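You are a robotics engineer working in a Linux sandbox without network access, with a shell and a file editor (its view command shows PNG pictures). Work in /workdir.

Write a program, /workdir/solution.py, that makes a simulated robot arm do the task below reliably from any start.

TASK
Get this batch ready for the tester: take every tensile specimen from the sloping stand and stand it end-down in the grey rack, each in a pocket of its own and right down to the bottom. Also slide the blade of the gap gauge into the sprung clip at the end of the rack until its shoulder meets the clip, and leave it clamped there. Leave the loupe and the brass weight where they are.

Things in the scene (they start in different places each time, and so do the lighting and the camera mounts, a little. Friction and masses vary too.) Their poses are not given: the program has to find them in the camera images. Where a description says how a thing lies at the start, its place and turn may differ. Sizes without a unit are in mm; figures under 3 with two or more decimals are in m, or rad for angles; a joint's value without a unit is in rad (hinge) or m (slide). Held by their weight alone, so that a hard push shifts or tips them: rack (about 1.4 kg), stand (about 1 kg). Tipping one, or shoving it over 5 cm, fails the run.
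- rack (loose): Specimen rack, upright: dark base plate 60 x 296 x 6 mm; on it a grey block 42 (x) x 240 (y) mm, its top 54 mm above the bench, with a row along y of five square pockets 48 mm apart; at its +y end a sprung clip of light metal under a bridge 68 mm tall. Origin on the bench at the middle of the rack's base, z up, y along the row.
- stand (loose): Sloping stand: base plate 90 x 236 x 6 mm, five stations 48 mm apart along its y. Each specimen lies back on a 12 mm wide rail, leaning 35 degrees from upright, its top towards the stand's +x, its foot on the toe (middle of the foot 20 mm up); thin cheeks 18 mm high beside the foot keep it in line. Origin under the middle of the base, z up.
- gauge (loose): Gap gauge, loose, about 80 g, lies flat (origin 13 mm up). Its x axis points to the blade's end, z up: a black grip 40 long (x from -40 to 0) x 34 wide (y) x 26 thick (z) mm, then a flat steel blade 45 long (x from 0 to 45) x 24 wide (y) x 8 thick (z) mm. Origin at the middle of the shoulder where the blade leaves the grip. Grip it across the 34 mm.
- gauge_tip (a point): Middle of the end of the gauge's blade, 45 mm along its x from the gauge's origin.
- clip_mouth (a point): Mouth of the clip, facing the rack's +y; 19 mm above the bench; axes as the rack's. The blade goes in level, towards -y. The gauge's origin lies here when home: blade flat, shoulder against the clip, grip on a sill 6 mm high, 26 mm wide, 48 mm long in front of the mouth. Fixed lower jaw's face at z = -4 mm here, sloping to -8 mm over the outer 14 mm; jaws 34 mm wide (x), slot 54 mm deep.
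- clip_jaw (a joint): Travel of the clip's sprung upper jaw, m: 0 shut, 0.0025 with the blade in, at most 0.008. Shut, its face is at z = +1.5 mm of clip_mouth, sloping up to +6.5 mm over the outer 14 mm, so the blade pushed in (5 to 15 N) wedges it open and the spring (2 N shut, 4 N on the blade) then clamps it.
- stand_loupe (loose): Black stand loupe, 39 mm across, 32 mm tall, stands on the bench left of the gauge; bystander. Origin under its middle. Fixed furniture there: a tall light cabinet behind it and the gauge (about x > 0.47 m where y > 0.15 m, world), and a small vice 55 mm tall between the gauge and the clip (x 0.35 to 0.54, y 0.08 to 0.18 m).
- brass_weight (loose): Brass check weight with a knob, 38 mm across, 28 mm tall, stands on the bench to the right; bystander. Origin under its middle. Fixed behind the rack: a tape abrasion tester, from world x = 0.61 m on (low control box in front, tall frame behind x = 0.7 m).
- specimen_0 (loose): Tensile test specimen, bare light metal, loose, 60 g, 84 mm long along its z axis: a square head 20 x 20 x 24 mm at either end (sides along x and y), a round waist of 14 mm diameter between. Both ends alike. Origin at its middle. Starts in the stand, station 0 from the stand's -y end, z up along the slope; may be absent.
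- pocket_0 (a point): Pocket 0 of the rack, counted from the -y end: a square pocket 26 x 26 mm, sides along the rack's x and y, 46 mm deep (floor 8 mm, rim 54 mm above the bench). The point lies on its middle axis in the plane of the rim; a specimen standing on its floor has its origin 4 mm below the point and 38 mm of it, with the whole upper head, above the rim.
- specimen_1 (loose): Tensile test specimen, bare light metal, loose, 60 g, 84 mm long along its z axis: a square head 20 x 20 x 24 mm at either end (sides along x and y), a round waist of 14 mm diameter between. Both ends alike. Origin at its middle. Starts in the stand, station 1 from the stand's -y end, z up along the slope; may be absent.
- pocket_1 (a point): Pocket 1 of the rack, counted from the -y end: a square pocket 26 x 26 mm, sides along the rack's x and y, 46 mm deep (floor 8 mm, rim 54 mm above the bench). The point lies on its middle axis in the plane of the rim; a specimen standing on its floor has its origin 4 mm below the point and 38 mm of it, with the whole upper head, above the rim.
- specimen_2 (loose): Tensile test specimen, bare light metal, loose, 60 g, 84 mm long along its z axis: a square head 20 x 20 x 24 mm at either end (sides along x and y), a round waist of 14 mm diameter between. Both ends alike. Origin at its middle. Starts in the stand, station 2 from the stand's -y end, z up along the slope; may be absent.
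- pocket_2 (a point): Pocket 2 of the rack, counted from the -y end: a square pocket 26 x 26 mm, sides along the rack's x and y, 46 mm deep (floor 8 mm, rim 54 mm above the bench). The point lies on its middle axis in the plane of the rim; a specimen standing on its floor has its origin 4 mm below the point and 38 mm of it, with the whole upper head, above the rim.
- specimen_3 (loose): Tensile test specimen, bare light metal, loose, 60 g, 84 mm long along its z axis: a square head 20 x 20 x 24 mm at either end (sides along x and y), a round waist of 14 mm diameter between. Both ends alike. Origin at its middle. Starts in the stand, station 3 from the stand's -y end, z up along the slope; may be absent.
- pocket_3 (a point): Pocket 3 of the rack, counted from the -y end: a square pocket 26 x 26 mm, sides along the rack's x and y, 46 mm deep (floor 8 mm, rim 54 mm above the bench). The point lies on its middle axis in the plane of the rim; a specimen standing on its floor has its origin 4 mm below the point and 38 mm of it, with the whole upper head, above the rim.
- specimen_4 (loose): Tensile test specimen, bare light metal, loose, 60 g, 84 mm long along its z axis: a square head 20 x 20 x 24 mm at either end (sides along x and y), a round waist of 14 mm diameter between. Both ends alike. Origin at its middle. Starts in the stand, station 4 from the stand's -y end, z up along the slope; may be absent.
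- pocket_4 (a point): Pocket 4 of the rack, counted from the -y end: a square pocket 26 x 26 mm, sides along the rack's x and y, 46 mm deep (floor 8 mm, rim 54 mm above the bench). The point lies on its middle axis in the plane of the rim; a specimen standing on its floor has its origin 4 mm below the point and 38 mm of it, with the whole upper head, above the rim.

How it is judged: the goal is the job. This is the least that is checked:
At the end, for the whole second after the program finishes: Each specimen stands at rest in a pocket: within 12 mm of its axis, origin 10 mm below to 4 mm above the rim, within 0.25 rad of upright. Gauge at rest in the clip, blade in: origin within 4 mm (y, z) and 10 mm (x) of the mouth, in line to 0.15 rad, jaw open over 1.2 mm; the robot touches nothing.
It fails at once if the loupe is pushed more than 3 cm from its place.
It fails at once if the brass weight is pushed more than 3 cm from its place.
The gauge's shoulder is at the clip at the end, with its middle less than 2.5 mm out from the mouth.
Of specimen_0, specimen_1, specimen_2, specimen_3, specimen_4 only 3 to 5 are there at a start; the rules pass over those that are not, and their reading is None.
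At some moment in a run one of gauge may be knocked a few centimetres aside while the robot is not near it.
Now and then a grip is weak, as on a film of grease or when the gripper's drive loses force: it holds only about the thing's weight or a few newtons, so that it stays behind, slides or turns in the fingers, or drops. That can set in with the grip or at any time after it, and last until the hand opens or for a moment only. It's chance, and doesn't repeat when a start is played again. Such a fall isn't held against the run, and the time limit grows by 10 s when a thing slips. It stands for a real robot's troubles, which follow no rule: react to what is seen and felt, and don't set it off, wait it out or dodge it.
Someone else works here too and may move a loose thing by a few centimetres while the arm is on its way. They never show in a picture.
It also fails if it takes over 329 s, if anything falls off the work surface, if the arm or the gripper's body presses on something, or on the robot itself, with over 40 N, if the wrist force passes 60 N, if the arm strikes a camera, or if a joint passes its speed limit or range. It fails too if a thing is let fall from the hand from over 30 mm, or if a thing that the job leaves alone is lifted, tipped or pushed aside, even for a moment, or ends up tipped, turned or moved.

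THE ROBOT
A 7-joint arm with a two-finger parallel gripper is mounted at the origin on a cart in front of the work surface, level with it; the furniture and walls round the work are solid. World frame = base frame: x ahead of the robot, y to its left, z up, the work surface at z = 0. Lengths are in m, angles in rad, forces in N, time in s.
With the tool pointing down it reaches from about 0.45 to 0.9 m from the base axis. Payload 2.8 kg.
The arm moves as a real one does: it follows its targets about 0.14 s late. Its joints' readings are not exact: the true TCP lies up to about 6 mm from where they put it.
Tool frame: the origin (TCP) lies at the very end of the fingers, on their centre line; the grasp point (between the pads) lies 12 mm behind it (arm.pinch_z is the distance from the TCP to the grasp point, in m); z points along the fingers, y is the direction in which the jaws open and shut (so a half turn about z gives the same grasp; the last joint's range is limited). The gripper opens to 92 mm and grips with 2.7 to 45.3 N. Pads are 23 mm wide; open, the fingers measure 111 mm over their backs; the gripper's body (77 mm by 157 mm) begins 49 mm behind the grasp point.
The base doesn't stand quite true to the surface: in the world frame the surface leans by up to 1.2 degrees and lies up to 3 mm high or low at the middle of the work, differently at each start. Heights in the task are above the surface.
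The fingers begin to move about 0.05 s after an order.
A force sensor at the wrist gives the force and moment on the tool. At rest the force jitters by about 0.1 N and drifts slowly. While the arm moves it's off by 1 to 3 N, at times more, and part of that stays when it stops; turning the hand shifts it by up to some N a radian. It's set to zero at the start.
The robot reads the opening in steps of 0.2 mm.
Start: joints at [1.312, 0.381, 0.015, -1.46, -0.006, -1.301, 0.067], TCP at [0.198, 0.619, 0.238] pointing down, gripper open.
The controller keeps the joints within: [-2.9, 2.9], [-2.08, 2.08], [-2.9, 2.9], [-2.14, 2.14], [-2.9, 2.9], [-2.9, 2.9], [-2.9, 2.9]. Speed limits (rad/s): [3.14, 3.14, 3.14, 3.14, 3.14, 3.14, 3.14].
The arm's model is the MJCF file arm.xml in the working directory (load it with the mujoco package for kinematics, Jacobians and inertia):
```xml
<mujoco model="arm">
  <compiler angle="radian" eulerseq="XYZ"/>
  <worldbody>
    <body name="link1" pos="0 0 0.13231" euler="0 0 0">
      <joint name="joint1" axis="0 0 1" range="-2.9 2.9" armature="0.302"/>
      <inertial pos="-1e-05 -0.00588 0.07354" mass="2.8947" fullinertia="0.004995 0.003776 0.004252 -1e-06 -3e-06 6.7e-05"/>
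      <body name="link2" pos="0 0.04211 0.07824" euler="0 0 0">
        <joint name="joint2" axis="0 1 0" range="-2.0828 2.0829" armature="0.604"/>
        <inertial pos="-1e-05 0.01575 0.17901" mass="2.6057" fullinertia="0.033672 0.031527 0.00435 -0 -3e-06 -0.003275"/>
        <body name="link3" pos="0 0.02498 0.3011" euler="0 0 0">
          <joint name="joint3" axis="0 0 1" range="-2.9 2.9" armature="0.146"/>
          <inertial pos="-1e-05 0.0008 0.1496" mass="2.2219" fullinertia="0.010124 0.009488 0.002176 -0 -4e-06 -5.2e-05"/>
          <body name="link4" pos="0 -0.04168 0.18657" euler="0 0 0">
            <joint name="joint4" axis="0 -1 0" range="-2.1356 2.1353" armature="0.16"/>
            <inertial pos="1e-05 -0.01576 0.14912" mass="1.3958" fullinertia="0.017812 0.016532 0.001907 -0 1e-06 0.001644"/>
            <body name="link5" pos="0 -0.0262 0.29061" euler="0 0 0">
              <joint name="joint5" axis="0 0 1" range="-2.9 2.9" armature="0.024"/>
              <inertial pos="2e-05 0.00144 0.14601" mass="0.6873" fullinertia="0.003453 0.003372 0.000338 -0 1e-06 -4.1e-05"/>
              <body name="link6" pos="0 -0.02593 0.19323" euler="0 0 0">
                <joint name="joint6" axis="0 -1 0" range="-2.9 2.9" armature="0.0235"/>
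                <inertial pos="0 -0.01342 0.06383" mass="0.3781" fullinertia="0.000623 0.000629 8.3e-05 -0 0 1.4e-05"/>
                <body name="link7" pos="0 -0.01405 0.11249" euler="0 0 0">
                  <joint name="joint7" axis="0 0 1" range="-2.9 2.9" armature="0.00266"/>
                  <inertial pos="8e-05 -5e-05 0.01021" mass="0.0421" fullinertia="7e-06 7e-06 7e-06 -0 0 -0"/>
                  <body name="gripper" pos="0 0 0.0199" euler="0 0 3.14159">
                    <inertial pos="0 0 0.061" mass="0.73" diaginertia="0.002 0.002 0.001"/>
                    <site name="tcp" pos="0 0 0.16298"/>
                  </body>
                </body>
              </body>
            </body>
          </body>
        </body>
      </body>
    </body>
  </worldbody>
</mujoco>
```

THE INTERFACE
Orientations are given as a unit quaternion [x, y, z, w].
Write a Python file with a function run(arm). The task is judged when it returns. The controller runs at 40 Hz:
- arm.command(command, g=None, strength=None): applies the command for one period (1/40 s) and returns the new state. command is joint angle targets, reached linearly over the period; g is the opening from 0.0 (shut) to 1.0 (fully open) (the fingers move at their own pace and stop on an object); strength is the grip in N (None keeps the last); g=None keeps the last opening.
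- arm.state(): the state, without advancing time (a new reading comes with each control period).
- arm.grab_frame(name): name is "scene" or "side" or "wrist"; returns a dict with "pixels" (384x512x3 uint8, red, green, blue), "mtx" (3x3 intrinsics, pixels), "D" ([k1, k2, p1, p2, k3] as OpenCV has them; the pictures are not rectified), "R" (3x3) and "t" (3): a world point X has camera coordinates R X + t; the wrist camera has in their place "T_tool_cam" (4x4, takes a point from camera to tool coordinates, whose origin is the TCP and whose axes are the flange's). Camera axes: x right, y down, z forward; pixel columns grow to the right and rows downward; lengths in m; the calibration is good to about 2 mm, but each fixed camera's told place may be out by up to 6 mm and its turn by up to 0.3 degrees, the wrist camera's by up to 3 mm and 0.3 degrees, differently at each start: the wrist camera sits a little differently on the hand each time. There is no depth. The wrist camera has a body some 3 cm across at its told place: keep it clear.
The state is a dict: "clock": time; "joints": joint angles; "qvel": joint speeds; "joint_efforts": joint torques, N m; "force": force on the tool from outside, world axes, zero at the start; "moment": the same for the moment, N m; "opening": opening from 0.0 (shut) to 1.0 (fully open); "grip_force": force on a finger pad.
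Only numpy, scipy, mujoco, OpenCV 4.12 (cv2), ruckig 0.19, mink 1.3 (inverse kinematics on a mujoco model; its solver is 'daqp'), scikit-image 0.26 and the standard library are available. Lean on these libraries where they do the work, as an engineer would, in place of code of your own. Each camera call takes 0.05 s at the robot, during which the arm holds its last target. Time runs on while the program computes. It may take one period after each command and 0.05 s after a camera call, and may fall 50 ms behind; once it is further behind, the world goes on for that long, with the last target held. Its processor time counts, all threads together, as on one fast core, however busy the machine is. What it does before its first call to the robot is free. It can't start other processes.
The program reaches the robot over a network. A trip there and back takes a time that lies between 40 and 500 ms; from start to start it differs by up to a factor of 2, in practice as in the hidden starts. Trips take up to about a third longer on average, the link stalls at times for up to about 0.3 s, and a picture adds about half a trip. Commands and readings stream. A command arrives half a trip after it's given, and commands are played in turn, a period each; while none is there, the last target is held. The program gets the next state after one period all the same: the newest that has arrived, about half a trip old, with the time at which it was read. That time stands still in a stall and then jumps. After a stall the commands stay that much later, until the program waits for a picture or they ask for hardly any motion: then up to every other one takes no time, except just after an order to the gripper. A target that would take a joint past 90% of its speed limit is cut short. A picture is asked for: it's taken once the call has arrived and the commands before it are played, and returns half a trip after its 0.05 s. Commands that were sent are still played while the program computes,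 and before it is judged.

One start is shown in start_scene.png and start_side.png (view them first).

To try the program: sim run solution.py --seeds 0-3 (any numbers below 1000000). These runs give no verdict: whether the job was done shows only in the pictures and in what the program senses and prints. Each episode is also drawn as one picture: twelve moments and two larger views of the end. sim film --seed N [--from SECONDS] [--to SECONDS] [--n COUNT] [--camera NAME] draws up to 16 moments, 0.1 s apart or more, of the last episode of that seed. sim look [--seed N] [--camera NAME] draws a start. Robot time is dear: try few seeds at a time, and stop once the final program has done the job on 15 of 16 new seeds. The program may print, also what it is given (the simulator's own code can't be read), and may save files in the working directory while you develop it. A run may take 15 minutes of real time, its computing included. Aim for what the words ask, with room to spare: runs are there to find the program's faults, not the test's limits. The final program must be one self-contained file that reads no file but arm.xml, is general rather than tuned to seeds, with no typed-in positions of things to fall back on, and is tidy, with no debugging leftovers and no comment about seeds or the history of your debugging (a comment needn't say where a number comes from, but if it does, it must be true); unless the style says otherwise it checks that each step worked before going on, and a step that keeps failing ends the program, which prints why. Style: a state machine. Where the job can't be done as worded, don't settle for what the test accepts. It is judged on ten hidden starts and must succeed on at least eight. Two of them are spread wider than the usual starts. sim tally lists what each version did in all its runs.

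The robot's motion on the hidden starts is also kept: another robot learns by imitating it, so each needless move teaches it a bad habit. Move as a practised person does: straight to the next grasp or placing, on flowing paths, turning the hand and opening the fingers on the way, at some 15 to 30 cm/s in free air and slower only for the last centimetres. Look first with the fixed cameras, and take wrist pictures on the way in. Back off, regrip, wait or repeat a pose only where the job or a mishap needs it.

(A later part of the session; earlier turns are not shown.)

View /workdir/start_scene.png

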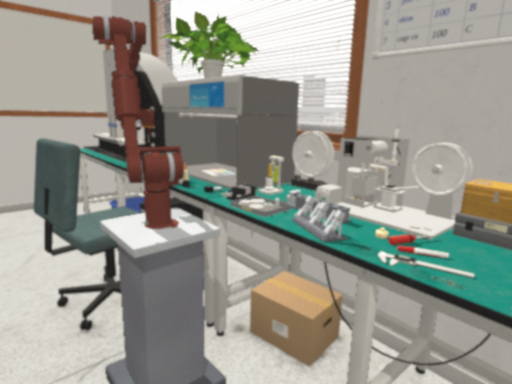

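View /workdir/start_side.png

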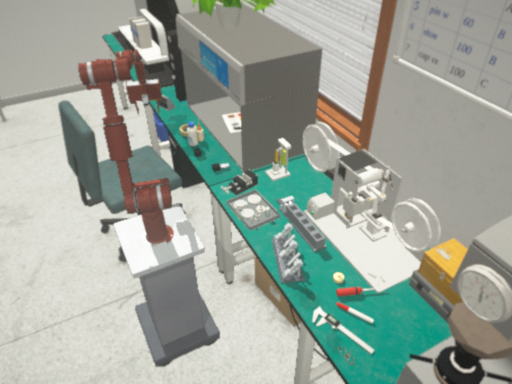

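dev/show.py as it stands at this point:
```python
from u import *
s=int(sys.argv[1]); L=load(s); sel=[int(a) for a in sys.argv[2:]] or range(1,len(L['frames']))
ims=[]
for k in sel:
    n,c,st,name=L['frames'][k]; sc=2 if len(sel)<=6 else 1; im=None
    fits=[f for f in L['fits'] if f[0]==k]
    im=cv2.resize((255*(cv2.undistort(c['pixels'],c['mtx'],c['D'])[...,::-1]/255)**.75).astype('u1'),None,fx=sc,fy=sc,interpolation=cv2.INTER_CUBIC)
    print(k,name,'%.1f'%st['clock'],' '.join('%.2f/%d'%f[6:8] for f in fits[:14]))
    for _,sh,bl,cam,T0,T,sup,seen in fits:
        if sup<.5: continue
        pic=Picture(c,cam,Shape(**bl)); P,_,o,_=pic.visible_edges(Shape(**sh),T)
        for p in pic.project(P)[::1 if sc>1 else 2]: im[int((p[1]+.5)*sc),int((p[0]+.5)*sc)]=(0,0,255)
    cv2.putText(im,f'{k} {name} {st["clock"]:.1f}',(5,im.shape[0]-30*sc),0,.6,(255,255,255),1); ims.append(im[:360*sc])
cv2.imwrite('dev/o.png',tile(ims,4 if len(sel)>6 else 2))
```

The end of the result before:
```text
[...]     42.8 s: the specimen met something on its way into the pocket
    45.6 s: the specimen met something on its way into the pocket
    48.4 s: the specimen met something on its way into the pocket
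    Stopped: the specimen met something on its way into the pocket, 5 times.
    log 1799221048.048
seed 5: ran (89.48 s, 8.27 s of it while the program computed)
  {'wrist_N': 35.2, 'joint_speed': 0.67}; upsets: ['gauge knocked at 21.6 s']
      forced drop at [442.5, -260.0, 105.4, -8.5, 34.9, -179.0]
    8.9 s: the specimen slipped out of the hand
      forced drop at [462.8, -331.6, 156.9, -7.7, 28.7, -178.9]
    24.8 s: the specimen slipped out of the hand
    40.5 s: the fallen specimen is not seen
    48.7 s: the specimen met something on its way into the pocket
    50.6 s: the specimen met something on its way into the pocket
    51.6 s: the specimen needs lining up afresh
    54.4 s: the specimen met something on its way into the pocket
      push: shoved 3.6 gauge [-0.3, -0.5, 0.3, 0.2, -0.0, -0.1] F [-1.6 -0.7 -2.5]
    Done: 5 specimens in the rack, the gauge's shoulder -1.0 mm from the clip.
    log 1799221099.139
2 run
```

```bash
cd /workdir && python dev/show.py 4
```

View /workdir/dev/o.png

```text
1 approach_stand 5.5 0.72/782 0.73/2596 0.73/2602 0.05/214 0.71/198 0.77/170 0.82/144 0.80/145
2 seek_specimen 10.6 0.86/1732 0.86/1732 0.39/128 0.62/117 0.55/117 0.37/126 0.37/136 0.78/1834 0.78/1833 0.63/199 0.57/212 0.68/200
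3 approach_stand 12.3 0.78/2477 0.78/2477 0.75/227 0.73/187 0.88/161
4 aim_specimen 16.3 0.79/352 0.68/352 0.61/312 0.57/379 0.22/176 0.90/1696 0.37/1690 0.29/165
5 seek_specimen 20.2 0.84/1709 0.84/1709 0.39/128 0.63/117 0.63/117 0.41/126 0.40/135 0.79/1643 0.79/1643 0.26/221 0.66/188 0.55/206 0.15/199 0.13/189
6 approach_stray 24.0 0.90/353
7 seek_specimen 29.3 0.85/1713 0.43/1712 0.40/129 0.37/118 0.54/117 0.34/126 0.37/135 0.77/1661 0.77/1661 0.30/207 0.63/217 0.61/202 0.08/202 0.19/191
8 approach_stray 32.8 0.85/368
9 aim_specimen 38.6 0.60/537 0.61/537 0.61/537 0.43/475 0.62/537 0.66/571 0.66/571 0.44/266 0.35/152 0.48/108 0.50/66 0.25/61
10 aim_specimen 41.5 0.81/537 0.81/537 0.80/537 0.82/537 0.76/537 0.70/527 0.41/520 0.49/270 0.34/155 0.47/117 0.40/70 0.26/64
11 aim_specimen 44.2 0.79/537 0.79/537 0.81/536 0.82/537 0.81/536 0.71/537 0.72/537 0.44/286 0.35/163 0.39/116 0.35/67 0.22/62
12 aim_specimen 47.0 0.82/537 0.83/537 0.85/536 0.81/537 0.79/536 0.69/537 0.39/527 0.43/285 0.32/164 0.41/116 0.39/68 0.26/63
13 aim_specimen 49.9 0.81/537 0.79/537 0.79/536 0.82/537 0.73/536 0.71/538 0.37/527 0.47/285 0.29/163 0.43/115 0.35/72 0.18/63
```

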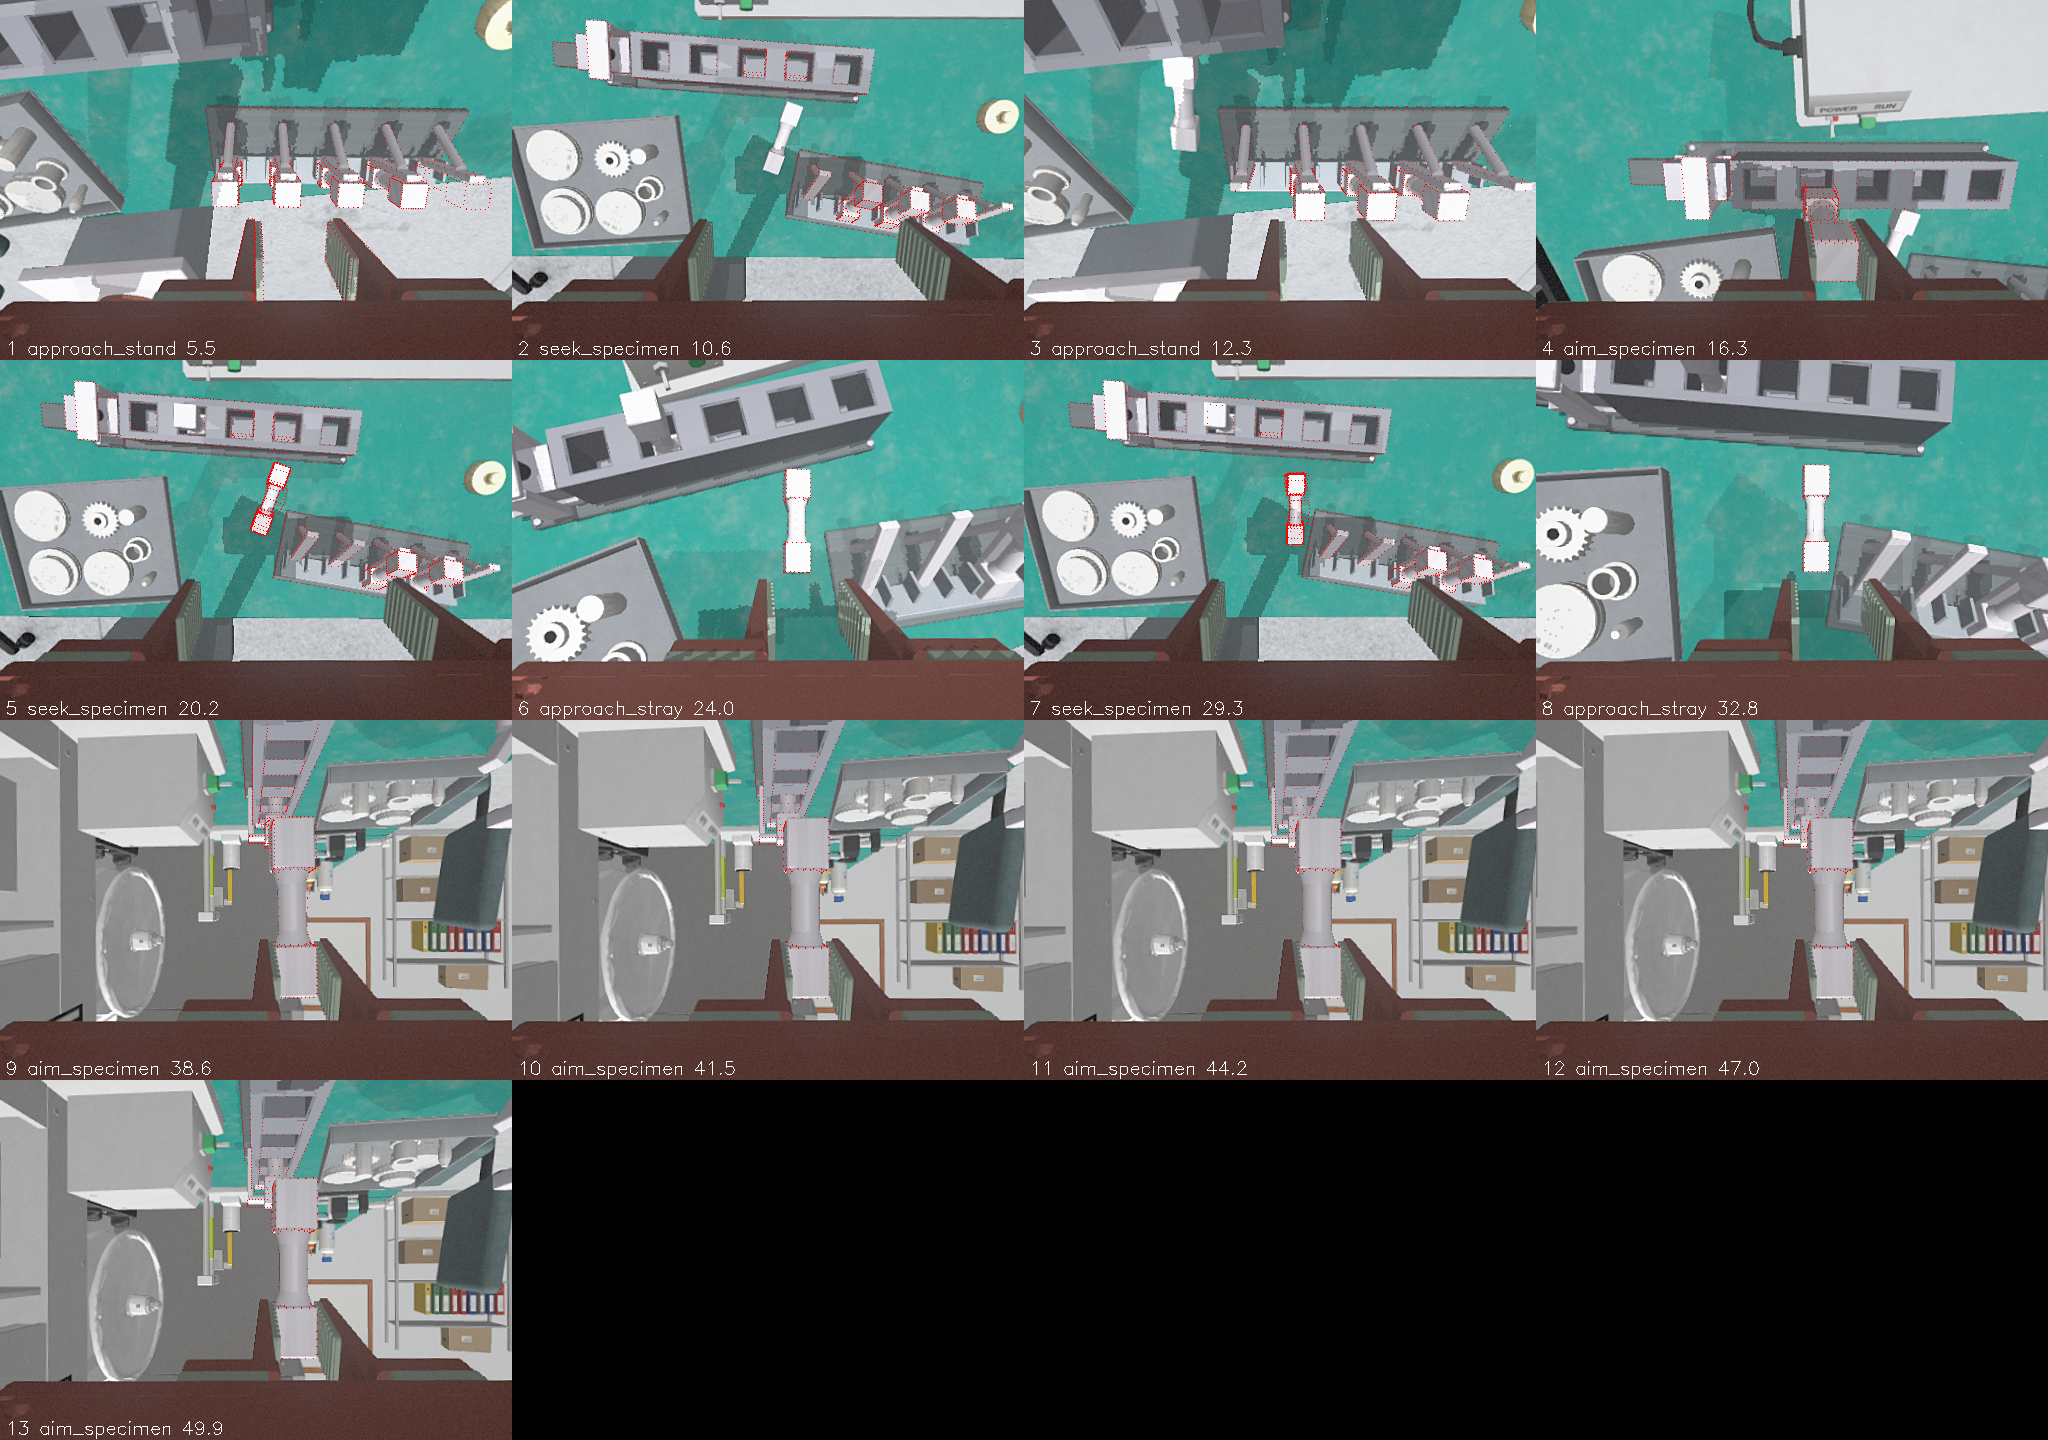

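```bash
cd /workdir && cp dev/d/s4.pkl dev/d/s804.pkl; cp dev/d/s5.pkl dev/d/s805.pkl; python dev/show.py 5 2 3 4 5 6 7 8 9 10 11 12 13 14 15 16 17 18 19 20 21 22 23 | cut -c1-150
```

View /workdir/dev/o.png

```text
2 aim_specimen 8.9 
3 seek_specimen 10.1 0.91/1709 0.39/1701 0.40/128 0.65/119 0.58/114 0.60/116 0.46/127 0.77/1903 0.77/1903 0.72/228 0.63/157 0.70/200 0.72/190
4 approach_stand 11.8 0.72/2721 0.72/2721 0.63/194 0.68/229 0.72/189 0.84/162
5 aim_specimen 15.7 0.70/348 0.65/348 0.57/307 0.32/73 0.74/110 0.92/1594 0.92/1594 0.32/178
6 seek_specimen 19.6 0.90/1690 0.90/1690 0.38/128 0.65/119 0.63/113 0.72/115 0.53/126 0.79/1704 0.79/1704 0.70/227 0.72/155 0.67/190
7 approach_stand 21.3 0.75/2400 0.76/2399 0.69/229 0.74/189 0.85/166
8 seek_specimen 26.2 0.87/1669 0.35/1669 0.52/125 0.65/117 0.66/103 0.55/117 0.42/129 0.80/1544 0.80/1544 0.62/206 0.68/130 0.24/198 0.10/187 0.73/175
9 approach_stray 30.1 0.95/368
10 aim_specimen 35.3 0.60/558 0.68/543 0.70/543 0.69/542 0.66/544 0.69/410 0.33/529 0.28/230
11 seek_specimen 40.5 0.87/1674 0.35/1674 0.36/127 0.66/116 0.68/102 0.54/116 0.48/127 0.77/1703 0.78/1703 0.67/213 0.61/145 0.29/197 0.18/185 0.67/17
12 approach_stand 44.2 0.68/2059 0.41/2109 0.21/54 0.58/197 0.06/232 0.13/191 0.81/166
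13 aim_specimen 47.8 0.61/346 0.57/344 0.45/306 0.23/82 0.48/320 0.89/1602 0.41/1600 0.30/31 0.26/179 0.31/167 0.42/153 0.35/79
14 aim_specimen 49.7 0.31/357 0.66/304 0.44/311 0.53/256 0.64/115 0.89/1661 0.43/1658 0.35/40 0.31/178 0.32/167 0.37/152 0.45/86
15 aim_specimen 51.6 0.39/296 0.55/153 0.37/352 0.59/222 0.66/124 0.91/1617 0.44/1665 0.00/0 0.19/178 0.28/166 0.60/139 0.73/133
16 aim_specimen 53.0 0.73/221 0.92/175 0.90/180 0.51/286 0.73/223 0.90/1550 0.52/1405 0.63/139 0.49/156
17 aim_specimen 55.9 0.96/227 0.88/187 0.97/192 0.48/294 0.97/192 0.88/1551 0.52/1423 0.61/138 0.77/155
18 approach_stand 60.1 0.77/2161 0.77/2160 0.68/188 0.86/166
19 aim_specimen 63.8 0.78/345 0.77/344 0.60/310 0.57/365 0.76/110 0.87/1462 0.34/1470 0.72/147 0.36/154 0.74/168
20 approach_stand 67.8 0.80/2002 0.80/2001 0.84/166 0.12/170 0.08/201 0.12/230 0.18/168
21 aim_specimen 72.0 0.81/336 0.78/336 0.58/303 0.60/368 0.65/121 0.83/1631 0.37/1635 0.83/179 0.79/166 0.80/153 0.38/105 0.73/147
22 approach_gauge 77.1 0.97/377 0.95/377
23 aim_gauge 81.7 0.75/556 0.78/556 0.75/569 0.62/484 0.78/474 0.80/887 0.80/887
```

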